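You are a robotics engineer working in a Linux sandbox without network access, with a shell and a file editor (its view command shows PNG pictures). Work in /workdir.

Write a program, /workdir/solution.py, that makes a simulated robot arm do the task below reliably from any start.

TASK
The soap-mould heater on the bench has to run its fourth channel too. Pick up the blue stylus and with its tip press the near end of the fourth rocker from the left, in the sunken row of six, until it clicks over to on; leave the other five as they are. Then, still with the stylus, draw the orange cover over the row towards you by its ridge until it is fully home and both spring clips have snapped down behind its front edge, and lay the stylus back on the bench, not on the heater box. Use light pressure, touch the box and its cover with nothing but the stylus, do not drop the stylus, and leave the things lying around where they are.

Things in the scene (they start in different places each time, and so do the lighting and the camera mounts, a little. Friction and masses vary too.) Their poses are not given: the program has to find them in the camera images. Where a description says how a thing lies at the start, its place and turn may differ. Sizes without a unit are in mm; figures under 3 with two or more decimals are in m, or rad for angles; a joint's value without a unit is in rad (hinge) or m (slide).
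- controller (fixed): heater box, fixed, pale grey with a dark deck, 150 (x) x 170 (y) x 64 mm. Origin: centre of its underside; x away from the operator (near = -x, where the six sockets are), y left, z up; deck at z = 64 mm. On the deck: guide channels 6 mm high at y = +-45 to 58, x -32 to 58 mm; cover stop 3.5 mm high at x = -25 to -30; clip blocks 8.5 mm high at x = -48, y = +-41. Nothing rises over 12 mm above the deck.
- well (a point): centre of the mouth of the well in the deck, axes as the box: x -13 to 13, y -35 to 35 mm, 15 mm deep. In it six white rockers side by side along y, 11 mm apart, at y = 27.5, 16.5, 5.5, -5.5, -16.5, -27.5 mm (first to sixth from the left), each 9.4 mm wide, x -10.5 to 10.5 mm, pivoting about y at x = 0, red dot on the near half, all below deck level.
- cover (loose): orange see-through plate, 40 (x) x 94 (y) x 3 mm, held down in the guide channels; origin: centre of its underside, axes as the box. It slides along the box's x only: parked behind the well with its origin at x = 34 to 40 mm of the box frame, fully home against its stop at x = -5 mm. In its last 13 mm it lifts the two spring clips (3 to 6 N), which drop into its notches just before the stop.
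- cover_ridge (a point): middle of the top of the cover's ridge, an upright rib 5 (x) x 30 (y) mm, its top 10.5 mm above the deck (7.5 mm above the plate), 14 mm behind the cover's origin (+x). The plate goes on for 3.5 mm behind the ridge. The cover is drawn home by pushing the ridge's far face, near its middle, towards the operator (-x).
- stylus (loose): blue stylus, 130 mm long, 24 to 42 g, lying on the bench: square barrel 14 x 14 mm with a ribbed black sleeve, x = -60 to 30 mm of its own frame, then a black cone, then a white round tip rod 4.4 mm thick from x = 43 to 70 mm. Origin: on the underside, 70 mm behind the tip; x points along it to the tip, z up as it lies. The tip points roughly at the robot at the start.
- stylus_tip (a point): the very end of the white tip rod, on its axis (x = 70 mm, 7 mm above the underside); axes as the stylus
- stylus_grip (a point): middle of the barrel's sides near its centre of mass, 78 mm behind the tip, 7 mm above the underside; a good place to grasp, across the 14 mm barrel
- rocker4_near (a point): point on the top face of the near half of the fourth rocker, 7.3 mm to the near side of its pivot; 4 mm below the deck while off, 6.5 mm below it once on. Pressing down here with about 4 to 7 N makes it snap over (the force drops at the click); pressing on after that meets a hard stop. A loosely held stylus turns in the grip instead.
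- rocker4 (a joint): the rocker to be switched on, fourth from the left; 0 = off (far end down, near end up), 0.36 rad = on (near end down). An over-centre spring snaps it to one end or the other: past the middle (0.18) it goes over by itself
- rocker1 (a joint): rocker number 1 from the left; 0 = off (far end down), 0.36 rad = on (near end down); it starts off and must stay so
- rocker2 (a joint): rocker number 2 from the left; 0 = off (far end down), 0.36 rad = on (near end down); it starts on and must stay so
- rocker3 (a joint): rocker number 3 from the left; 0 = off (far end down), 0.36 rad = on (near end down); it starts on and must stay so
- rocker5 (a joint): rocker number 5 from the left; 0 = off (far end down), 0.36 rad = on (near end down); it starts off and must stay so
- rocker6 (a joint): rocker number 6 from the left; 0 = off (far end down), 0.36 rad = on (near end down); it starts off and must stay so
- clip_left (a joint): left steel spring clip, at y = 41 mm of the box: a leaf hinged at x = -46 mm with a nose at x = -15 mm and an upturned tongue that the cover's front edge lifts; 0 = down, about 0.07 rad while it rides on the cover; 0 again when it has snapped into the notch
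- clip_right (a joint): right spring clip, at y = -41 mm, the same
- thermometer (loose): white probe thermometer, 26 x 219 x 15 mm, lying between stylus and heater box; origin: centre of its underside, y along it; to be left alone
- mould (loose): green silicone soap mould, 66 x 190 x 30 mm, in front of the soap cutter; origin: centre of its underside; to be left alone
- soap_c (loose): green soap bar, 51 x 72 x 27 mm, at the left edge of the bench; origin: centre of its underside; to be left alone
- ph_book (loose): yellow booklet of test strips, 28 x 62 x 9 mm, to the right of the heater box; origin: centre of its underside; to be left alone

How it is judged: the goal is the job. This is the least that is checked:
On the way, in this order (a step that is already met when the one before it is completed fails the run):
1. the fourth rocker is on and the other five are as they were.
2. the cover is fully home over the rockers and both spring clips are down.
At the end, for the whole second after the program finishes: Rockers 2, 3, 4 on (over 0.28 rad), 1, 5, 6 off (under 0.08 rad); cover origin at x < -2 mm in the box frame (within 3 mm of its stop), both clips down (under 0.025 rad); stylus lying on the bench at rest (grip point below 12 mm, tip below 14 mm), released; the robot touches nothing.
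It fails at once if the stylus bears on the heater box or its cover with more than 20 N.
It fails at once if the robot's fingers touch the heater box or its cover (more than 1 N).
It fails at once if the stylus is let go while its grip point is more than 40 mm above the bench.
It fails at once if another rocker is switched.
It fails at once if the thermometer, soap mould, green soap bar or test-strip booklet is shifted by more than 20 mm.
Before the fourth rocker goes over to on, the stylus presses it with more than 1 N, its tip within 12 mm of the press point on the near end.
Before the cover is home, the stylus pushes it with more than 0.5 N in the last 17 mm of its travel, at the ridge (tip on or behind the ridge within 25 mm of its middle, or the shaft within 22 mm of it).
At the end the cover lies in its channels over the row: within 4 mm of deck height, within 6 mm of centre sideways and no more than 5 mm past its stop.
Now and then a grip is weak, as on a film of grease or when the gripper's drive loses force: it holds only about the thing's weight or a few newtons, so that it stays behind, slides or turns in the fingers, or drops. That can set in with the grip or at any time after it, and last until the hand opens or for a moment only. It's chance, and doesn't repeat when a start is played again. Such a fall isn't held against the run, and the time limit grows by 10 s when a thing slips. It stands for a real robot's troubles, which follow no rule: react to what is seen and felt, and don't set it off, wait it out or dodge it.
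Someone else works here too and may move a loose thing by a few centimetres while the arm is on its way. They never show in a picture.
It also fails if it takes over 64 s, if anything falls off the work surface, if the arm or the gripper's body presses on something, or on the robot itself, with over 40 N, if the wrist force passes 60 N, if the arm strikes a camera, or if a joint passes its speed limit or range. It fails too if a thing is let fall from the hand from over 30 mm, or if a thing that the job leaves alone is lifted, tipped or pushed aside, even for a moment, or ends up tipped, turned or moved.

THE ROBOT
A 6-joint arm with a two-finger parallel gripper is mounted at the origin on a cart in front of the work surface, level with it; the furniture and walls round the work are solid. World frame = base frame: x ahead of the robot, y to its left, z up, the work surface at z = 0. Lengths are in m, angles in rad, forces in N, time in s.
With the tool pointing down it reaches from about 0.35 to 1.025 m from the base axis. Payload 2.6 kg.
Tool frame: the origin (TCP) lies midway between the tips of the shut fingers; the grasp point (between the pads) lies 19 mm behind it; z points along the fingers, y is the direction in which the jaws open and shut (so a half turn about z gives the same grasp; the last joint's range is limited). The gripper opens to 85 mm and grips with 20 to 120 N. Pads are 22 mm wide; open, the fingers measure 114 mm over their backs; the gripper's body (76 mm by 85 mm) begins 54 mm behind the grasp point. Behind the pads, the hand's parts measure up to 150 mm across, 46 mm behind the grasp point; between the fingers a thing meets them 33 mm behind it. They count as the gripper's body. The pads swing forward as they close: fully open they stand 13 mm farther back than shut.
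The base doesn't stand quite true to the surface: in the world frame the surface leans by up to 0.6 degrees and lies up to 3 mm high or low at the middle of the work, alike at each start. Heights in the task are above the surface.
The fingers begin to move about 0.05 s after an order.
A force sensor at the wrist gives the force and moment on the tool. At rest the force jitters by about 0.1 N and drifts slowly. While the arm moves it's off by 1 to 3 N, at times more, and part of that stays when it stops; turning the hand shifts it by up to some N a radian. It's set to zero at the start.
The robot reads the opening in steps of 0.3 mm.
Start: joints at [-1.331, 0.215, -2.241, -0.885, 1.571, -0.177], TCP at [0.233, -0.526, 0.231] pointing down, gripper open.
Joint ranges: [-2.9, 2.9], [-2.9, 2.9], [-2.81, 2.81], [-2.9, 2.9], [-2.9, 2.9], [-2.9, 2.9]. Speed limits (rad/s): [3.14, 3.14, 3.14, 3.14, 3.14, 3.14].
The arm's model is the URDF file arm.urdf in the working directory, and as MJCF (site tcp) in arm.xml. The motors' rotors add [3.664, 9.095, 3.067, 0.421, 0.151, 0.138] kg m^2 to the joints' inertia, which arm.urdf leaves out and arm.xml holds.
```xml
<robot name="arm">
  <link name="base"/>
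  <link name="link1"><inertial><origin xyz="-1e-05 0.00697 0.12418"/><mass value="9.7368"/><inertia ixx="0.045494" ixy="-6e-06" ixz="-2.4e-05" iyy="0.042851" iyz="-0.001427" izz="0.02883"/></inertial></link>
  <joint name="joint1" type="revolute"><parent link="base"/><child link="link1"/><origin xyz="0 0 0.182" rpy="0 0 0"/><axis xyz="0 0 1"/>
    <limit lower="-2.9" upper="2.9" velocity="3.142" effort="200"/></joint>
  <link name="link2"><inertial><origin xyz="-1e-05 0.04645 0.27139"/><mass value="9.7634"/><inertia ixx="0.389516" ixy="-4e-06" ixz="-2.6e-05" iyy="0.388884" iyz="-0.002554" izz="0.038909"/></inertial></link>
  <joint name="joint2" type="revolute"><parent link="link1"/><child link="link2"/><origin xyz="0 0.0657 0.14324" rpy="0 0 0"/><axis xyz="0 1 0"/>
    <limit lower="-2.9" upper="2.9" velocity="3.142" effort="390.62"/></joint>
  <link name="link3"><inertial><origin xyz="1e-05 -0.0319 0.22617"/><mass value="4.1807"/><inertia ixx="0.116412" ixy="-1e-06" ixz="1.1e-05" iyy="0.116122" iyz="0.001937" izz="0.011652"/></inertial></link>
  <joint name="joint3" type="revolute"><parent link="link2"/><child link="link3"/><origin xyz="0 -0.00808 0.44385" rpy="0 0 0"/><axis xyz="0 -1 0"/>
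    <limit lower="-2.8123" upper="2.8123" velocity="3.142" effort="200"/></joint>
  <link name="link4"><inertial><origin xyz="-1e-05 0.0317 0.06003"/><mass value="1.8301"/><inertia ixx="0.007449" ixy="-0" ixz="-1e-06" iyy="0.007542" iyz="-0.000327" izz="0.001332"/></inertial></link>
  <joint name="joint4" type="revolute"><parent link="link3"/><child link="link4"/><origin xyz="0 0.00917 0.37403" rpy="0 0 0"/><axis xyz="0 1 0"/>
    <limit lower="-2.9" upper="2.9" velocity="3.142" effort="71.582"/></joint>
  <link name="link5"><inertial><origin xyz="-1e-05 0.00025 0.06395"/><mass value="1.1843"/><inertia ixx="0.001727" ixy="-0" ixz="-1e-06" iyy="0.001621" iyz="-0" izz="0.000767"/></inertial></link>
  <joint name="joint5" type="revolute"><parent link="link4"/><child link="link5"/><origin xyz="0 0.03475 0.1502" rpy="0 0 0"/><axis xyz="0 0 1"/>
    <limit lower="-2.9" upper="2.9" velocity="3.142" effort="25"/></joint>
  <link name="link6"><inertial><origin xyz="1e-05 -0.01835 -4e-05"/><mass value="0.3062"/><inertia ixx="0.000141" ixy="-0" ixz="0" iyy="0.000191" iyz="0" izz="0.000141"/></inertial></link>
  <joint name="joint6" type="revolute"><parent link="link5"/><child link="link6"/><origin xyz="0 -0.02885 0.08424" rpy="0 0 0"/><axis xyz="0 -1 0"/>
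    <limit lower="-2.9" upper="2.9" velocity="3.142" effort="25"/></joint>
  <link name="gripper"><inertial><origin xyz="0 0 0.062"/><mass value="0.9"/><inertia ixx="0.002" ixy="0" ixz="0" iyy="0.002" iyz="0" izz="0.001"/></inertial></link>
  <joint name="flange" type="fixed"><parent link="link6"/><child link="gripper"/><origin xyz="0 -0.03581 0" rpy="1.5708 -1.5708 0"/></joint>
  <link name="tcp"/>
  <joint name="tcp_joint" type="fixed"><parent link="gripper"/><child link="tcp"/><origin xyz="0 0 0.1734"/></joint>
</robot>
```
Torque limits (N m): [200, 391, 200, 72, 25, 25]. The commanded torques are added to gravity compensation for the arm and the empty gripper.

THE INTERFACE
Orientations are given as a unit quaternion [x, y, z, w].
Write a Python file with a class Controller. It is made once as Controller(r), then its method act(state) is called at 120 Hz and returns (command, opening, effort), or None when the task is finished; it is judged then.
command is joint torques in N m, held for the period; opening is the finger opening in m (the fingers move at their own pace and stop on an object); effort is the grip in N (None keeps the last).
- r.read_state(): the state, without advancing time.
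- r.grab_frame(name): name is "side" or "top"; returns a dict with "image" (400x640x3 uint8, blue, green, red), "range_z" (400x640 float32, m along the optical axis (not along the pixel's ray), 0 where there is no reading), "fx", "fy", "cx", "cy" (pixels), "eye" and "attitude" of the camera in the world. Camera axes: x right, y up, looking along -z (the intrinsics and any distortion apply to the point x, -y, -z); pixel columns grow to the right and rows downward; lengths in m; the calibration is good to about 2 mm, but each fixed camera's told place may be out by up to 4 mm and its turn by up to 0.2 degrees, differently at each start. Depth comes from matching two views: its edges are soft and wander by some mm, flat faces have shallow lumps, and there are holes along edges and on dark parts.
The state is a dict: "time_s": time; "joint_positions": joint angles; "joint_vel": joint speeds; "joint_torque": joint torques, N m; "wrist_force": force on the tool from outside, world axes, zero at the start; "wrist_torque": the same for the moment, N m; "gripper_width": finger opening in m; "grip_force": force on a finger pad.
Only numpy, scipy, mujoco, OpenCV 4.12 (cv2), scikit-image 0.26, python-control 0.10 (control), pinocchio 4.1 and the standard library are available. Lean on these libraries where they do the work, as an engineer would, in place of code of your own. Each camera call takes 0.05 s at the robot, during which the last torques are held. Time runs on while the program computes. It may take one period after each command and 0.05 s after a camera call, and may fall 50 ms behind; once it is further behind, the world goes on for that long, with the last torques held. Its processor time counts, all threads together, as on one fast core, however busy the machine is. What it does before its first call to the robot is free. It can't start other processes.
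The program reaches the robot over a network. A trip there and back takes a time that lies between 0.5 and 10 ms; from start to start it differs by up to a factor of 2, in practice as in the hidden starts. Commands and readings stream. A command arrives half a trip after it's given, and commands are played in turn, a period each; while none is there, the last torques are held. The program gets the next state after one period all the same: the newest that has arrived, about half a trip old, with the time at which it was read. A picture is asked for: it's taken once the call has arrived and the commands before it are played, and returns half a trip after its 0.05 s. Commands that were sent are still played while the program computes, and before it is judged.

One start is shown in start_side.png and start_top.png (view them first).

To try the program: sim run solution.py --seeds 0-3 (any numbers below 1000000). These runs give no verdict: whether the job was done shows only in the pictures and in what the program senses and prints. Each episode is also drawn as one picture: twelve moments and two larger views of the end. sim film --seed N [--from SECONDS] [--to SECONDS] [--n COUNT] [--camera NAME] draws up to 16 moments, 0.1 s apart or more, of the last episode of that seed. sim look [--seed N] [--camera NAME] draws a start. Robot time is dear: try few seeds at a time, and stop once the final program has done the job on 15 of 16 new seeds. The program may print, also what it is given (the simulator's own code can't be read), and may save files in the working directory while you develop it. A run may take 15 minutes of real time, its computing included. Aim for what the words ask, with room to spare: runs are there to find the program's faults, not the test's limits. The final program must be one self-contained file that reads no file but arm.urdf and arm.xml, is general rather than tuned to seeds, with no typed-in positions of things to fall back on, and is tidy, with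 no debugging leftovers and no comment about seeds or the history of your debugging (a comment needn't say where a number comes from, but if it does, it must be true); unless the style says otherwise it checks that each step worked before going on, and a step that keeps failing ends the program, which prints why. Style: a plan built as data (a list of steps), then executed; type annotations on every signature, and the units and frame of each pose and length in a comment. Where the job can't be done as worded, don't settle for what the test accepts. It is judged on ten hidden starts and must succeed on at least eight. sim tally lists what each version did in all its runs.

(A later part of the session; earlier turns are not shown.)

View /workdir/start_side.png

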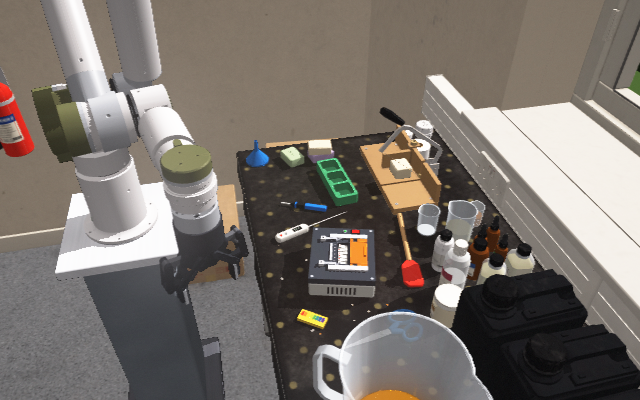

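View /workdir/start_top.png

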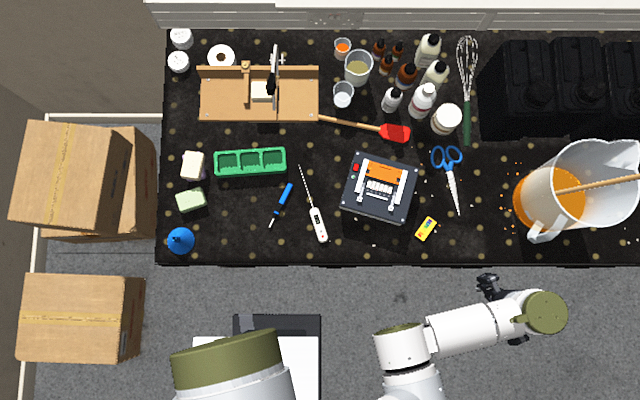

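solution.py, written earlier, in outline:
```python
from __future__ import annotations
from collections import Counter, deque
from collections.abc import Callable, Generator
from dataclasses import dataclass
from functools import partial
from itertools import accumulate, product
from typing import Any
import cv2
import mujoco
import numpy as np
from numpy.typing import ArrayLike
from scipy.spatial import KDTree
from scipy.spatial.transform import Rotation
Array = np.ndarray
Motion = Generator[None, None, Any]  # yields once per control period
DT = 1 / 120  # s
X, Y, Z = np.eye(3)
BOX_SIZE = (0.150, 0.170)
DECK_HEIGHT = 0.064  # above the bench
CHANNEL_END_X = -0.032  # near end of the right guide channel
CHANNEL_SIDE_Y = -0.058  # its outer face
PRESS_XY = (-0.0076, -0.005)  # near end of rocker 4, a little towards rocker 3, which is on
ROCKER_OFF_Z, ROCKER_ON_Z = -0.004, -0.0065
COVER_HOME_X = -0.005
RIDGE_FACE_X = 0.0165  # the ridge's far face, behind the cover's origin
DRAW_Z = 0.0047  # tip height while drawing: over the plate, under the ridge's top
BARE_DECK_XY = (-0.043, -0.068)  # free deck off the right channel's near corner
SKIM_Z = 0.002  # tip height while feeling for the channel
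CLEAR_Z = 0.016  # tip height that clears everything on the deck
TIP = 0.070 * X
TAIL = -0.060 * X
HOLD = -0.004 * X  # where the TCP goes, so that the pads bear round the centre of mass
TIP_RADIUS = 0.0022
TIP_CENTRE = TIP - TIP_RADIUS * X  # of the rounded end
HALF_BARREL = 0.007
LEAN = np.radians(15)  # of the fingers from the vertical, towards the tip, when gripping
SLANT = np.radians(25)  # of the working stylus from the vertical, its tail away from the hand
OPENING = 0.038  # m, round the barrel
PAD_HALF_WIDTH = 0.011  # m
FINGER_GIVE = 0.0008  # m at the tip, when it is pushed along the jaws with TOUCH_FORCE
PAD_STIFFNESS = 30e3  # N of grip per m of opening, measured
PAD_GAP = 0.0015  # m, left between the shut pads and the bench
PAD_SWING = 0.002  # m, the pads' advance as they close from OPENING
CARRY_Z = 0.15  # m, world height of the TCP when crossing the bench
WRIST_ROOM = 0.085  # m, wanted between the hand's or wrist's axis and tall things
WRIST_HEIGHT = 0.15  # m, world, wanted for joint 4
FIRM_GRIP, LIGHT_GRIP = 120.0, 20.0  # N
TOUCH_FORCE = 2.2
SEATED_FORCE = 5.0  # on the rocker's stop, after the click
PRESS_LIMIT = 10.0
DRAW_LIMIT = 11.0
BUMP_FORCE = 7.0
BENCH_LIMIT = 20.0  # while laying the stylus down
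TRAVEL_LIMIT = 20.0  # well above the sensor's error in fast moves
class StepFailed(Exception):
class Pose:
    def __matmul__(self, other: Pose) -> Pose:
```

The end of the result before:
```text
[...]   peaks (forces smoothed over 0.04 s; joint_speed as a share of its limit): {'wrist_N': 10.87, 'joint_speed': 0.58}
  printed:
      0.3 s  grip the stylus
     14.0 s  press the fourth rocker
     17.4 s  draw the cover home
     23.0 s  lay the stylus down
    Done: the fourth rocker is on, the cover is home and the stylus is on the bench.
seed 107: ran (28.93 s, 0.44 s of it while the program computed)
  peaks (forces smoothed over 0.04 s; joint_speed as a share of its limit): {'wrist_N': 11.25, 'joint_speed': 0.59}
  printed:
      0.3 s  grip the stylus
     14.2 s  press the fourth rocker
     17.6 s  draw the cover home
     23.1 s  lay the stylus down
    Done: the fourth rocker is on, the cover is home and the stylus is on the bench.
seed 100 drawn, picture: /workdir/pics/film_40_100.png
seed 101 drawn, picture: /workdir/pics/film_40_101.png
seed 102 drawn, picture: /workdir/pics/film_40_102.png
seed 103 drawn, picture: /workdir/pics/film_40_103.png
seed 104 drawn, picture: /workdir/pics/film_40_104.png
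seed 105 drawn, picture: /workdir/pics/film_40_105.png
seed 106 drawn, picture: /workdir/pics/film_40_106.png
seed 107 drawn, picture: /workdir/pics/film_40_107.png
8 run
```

```bash
cd /workdir; python - <<'E'
import pickle,cv2
from solution import *
o=[]
for fn,T in (('683160779',38.8),('683160777',31.6),('456304619',18.3),('456378359',24.3)):
    L,F=pickle.load(open(f'data/log_{fn}.pkl','rb'));top,side=View(F[0][2]),View(F[1][2]);a=find_deck(top,top.cloud());d=fit_deck(side,a.shifted((deck_level(side.cloud(),a)-a.p[2])*Z))[0]
    u=side.project(d.p).round();later=min(F,key=lambda f:abs(f[0]-T-.05))[2]
    o.append(np.vstack([cv2.resize(cv2.getRectSubPix(f['image'],(34,36),tuple(u+.5)),None,fx=14,fy=14,interpolation=cv2.INTER_CUBIC) for f in (F[1][2],later)]))
cv2.imwrite('pics/b.png',np.hstack(o))
E
sim run solution.py --seeds 108-115 | grep -v "s  \(find the box\|choose\|lift\|stand\|feel\)"
```

View /workdir/pics/b.png

View /workdir/pics/film_40_105.png

```text
seed 108: ran (29.65 s, 0.42 s of it while the program computed)
  peaks (forces smoothed over 0.04 s; joint_speed as a share of its limit): {'wrist_N': 10.75, 'joint_speed': 0.6}; upsets: ['stylus was moved 27 mm at 1.3 s']
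  printed:
      0.4 s  grip the stylus
     14.7 s  press the fourth rocker
     18.1 s  draw the cover home
     23.6 s  lay the stylus down
    Done: the fourth rocker is on, the cover is home and the stylus is on the bench.
seed 109: ran (29.43 s, 0.43 s of it while the program computed)
  peaks (forces smoothed over 0.04 s; joint_speed as a share of its limit): {'wrist_N': 10.94, 'joint_speed': 0.59}
  printed:
      0.3 s  grip the stylus
     14.4 s  press the fourth rocker
     17.8 s  draw the cover home
     23.3 s  lay the stylus down
    Done: the fourth rocker is on, the cover is home and the stylus is on the bench.
seed 110: ran (29.07 s, 0.42 s of it while the program computed)
  peaks (forces smoothed over 0.04 s; joint_speed as a share of its limit): {'wrist_N': 10.75, 'joint_speed': 0.58}
  printed:
      0.3 s  grip the stylus
     14.1 s  press the fourth rocker
     17.5 s  draw the cover home
     22.8 s  lay the stylus down
    Done: the fourth rocker is on, the cover is home and the stylus is on the bench.
seed 111: ran (29.43 s, 0.42 s of it while the program computed)
  peaks (forces smoothed over 0.04 s; joint_speed as a share of its limit): {'wrist_N': 10.27, 'joint_speed': 0.62}
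  printed:
      0.3 s  grip the stylus
     14.6 s  press the fourth rocker
     18.0 s  draw the cover home
     23.5 s  lay the stylus down
    Done: the fourth rocker is on, the cover is home and the stylus is on the bench.
seed 112: ran (28.5 s, 0.41 s of it while the program computed)
  peaks (forces smoothed over 0.04 s; joint_speed as a share of its limit): {'wrist_N': 10.34, 'joint_speed': 0.56}
  printed:
      0.3 s  grip the stylus
     13.9 s  press the fourth rocker
     17.2 s  draw the cover home
     22.6 s  lay the stylus down
    Done: the fourth rocker is on, the cover is home and the stylus is on the bench.
seed 113: ran (40.05 s, 0.75 s of it while the program computed)
  peaks (forces smoothed over 0.04 s; joint_speed as a share of its limit): {'wrist_N': 10.34, 'joint_speed': 0.62}
  printed:
      0.3 s  grip the stylus
      5.3 s  failed: the grip has gone weak
      5.6 s  give up the old grip
      8.2 s  grip the stylus
     11.1 s  failed: the grip has gone weak
     11.4 s  give up the old grip
     13.6 s  grip the stylus
     25.3 s  press the fourth rocker
     28.7 s  draw the cover home
     34.2 s  lay the stylus down
    Done: the fourth rocker is on, the cover is home and the stylus is on the bench.
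seed 114: ran (29.32 s, 0.42 s of it while the program computed)
  peaks (forces smoothed over 0.04 s; joint_speed as a share of its limit): {'wrist_N': 10.89, 'joint_speed': 0.62}
  printed:
      0.4 s  grip the stylus
     14.5 s  press the fourth rocker
     17.9 s  draw the cover home
     23.4 s  lay the stylus down
    Done: the fourth rocker is on, the cover is home and the stylus is on the bench.
seed 115: ran (29.83 s, 0.41 s of it while the program computed)
  peaks (forces smoothed over 0.04 s; joint_speed as a share of its limit): {'wrist_N': 10.62, 'joint_speed': 0.62}
  printed:
      0.4 s  grip the stylus
     15.1 s  press the fourth rocker
     18.5 s  draw the cover home
     23.8 s  lay the stylus down
    Done: the fourth rocker is on, the cover is home and the stylus is on the bench.
seed 108 drawn, picture: /workdir/pics/film_48_108.png
seed 109 drawn, picture: /workdir/pics/film_48_109.png
seed 110 drawn, picture: /workdir/pics/film_48_110.png
seed 111 drawn, picture: /workdir/pics/film_48_111.png
seed 112 drawn, picture: /workdir/pics/film_48_112.png
seed 113 drawn, picture: /workdir/pics/film_48_113.png
seed 114 drawn, picture: /workdir/pics/film_48_114.png
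seed 115 drawn, picture: /workdir/pics/film_48_115.png
8 run
```

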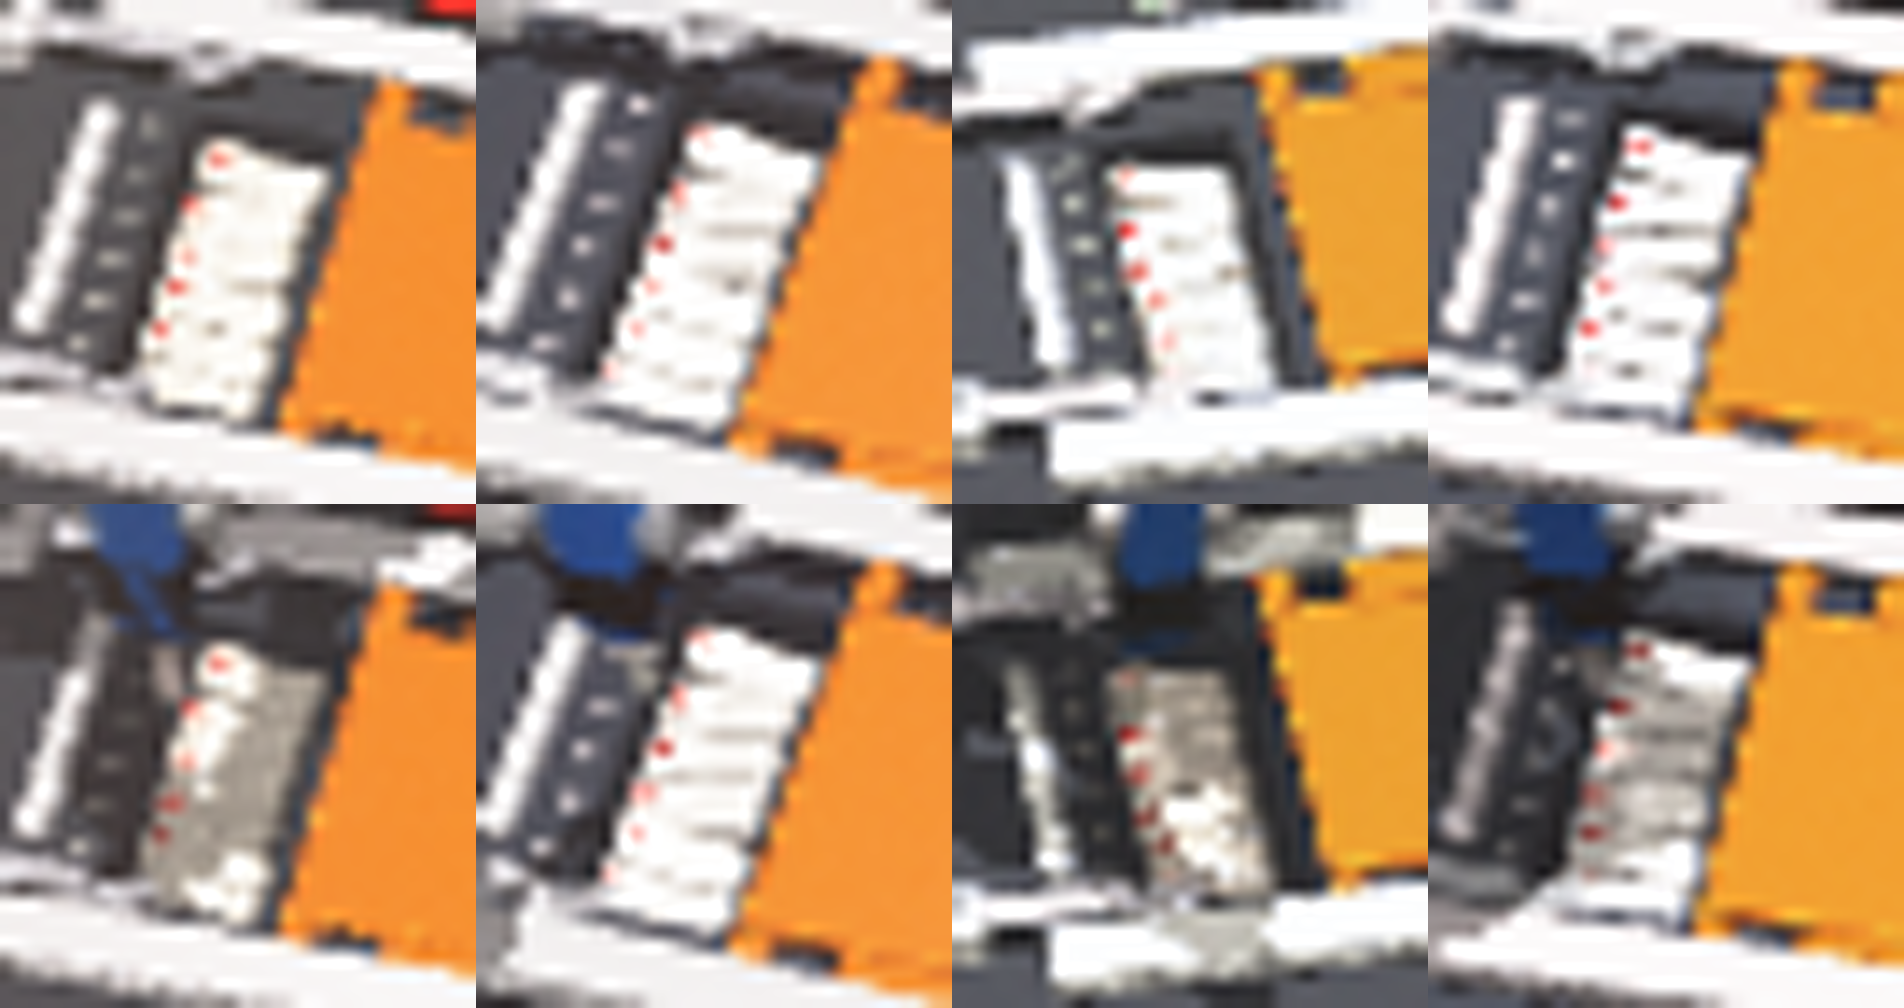

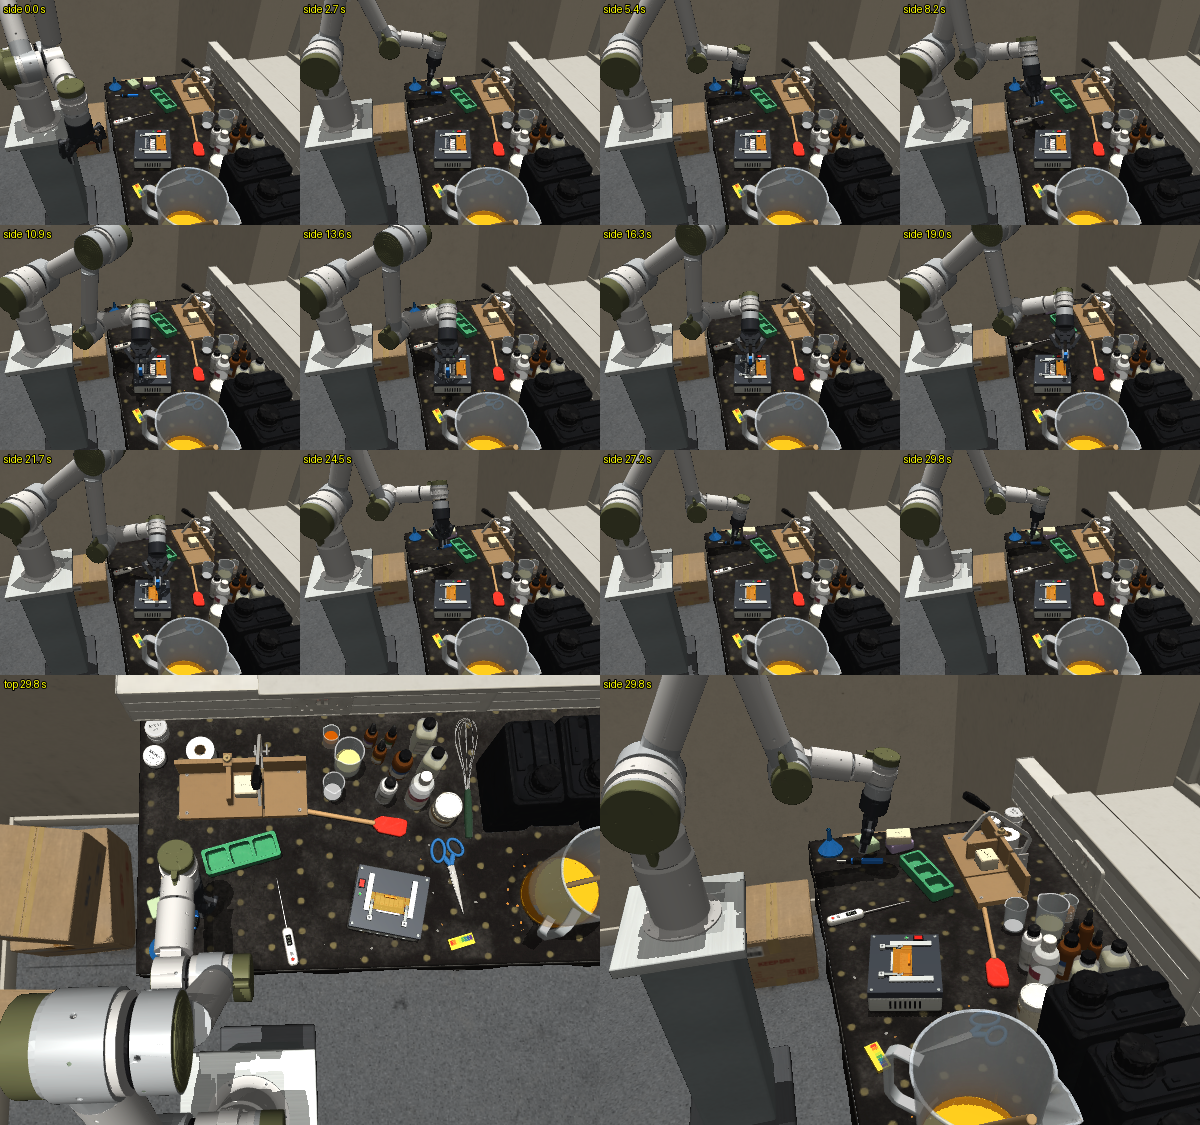

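```bash
cd /workdir; python - <<'E'
import cv2,glob,numpy as np
fs=sorted(glob.glob('pics/film_4[08]_1??.png'),key=lambda f:f[-7:]);o=[]
for f in fs:
    im=cv2.imread(f)[800:1090,780:1060];im=cv2.resize(im,None,fx=1.7,fy=1.7,interpolation=cv2.INTER_CUBIC);cv2.putText(im,f[-7:-4],(5,25),0,.9,(0,255,255),2);o.append(im)
cv2.imwrite('pics/b.png',np.vstack([np.hstack(o[i:i+4]) for i in range(0,16,4)]))
E
sim tally; grep -c -i "DEV\b\|seed" solution.py; python - <<'E'
import ast
t=ast.parse(open('/workdir/solution.py').read())
print([n.name for n in ast.walk(t) if isinstance(n,ast.FunctionDef) and (n.returns is None or any(a.annotation is None and a.arg!='self' for a in n.args.args))])
E
```

View /workdir/pics/b.png

```text
versions 1-7: 21 runs
version 8, f1.py: 1 runs, on seeds 6; peak wrist force 11 N, highest fall 100 mm, largest shift of a thing to be left alone 0 mm
version 9, f3.py: 1 runs, on seeds 7; peak wrist force 33 N, highest fall 0 mm, largest shift of a thing to be left alone 0 mm
version 10, f1.py: 1 runs, on seeds 6; peak wrist force 11 N, highest fall 46 mm, largest shift of a thing to be left alone 0 mm
version 11, f2.py: 1 runs, on seeds 3; peak wrist force 11 N, highest fall 30 mm, largest shift of a thing to be left alone 0 mm
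version 12, f1.py: 1 runs, on seeds 8; peak wrist force 11 N, highest fall 0 mm, largest shift of a thing to be left alone 0 mm
version 13, f2.py: 1 runs, on seeds 9; peak wrist force 11 N, highest fall 0 mm, largest shift of a thing to be left alone 0 mm
version 14, f3.py: 1 runs, on seeds 7; peak wrist force 11 N, highest fall 2 mm, largest shift of a thing to be left alone 0 mm
version 15, f1.py: 1 runs, on seeds 8; peak wrist force 11 N, highest fall 4 mm, largest shift of a thing to be left alone 0 mm
version 16, f2.py: 1 runs, on seeds 1; peak wrist force 11 N, highest fall 4 mm, largest shift of a thing to be left alone 0 mm
version 17, f1.py: 1 runs, on seeds 10; peak wrist force 11 N, highest fall 0 mm, largest shift of a thing to be left alone 0 mm
version 18, f2.py: 1 runs, on seeds 11; peak wrist force 11 N, highest fall 0 mm, largest shift of a thing to be left alone 0 mm
version 19, solution.py as it stands: 16 runs, on seeds 100-115; peak wrist force 11 N, highest fall 0 mm, largest shift of a thing to be left alone 0 mm
0
[]
```

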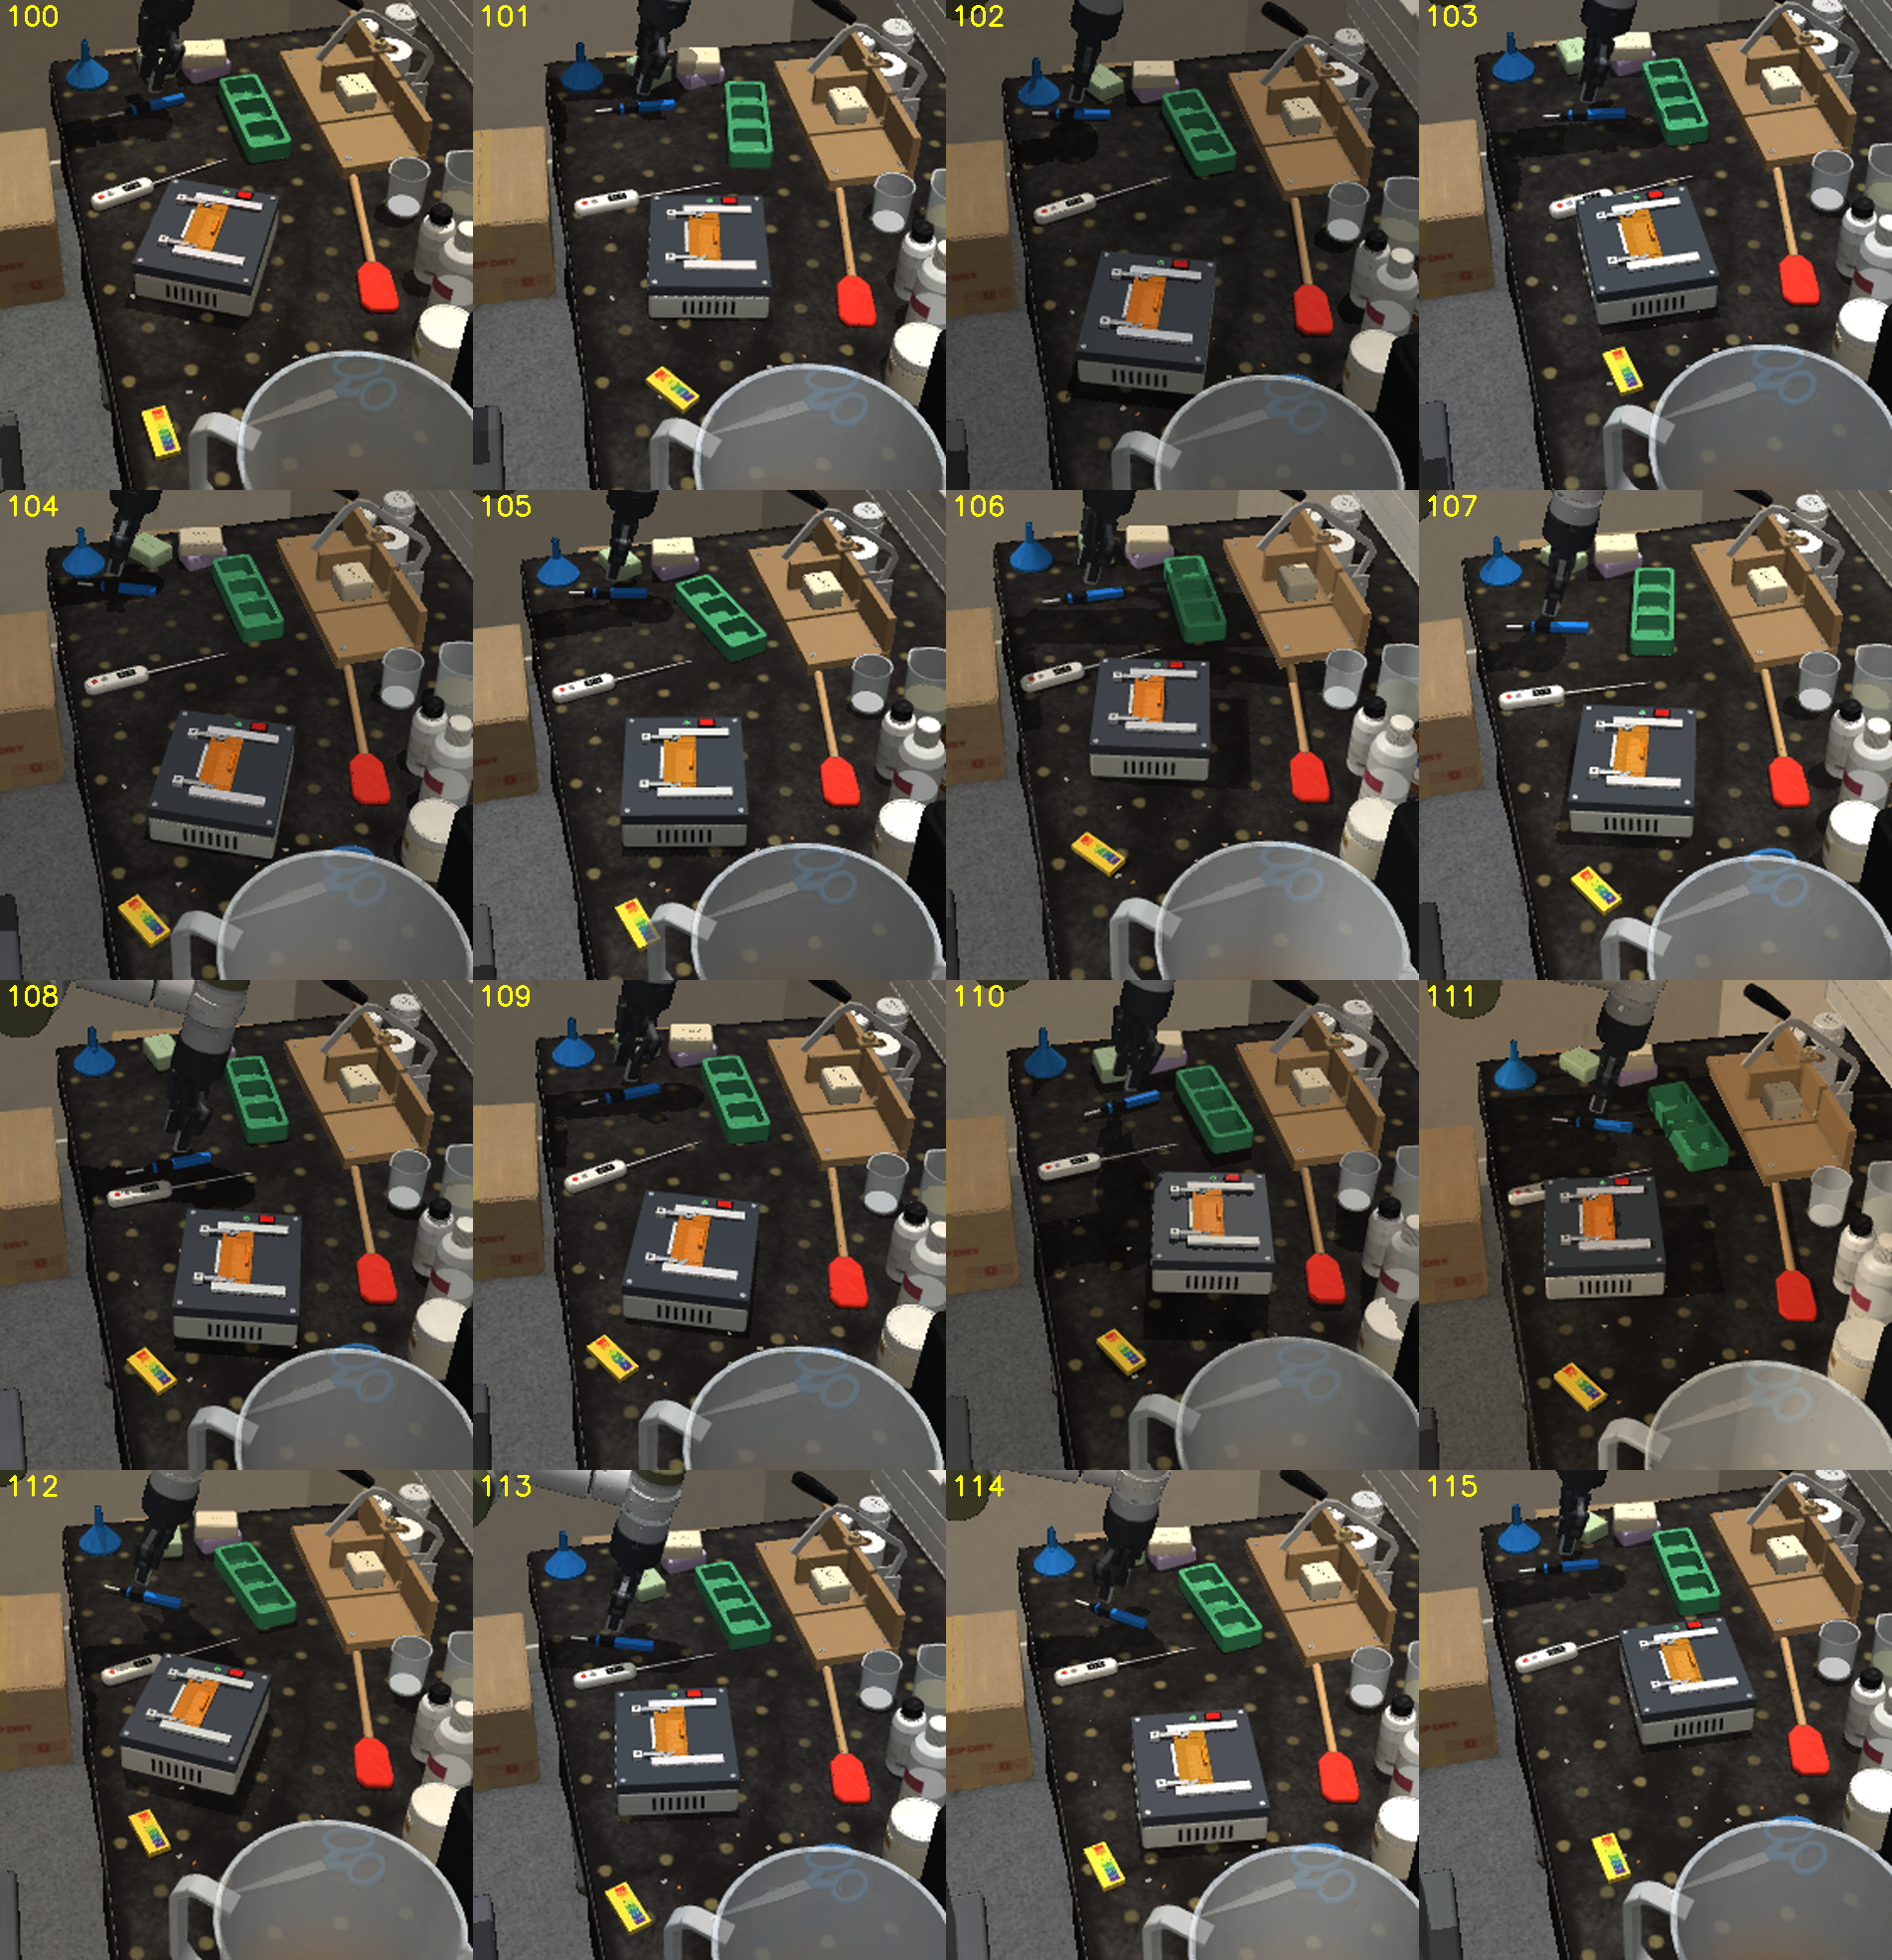

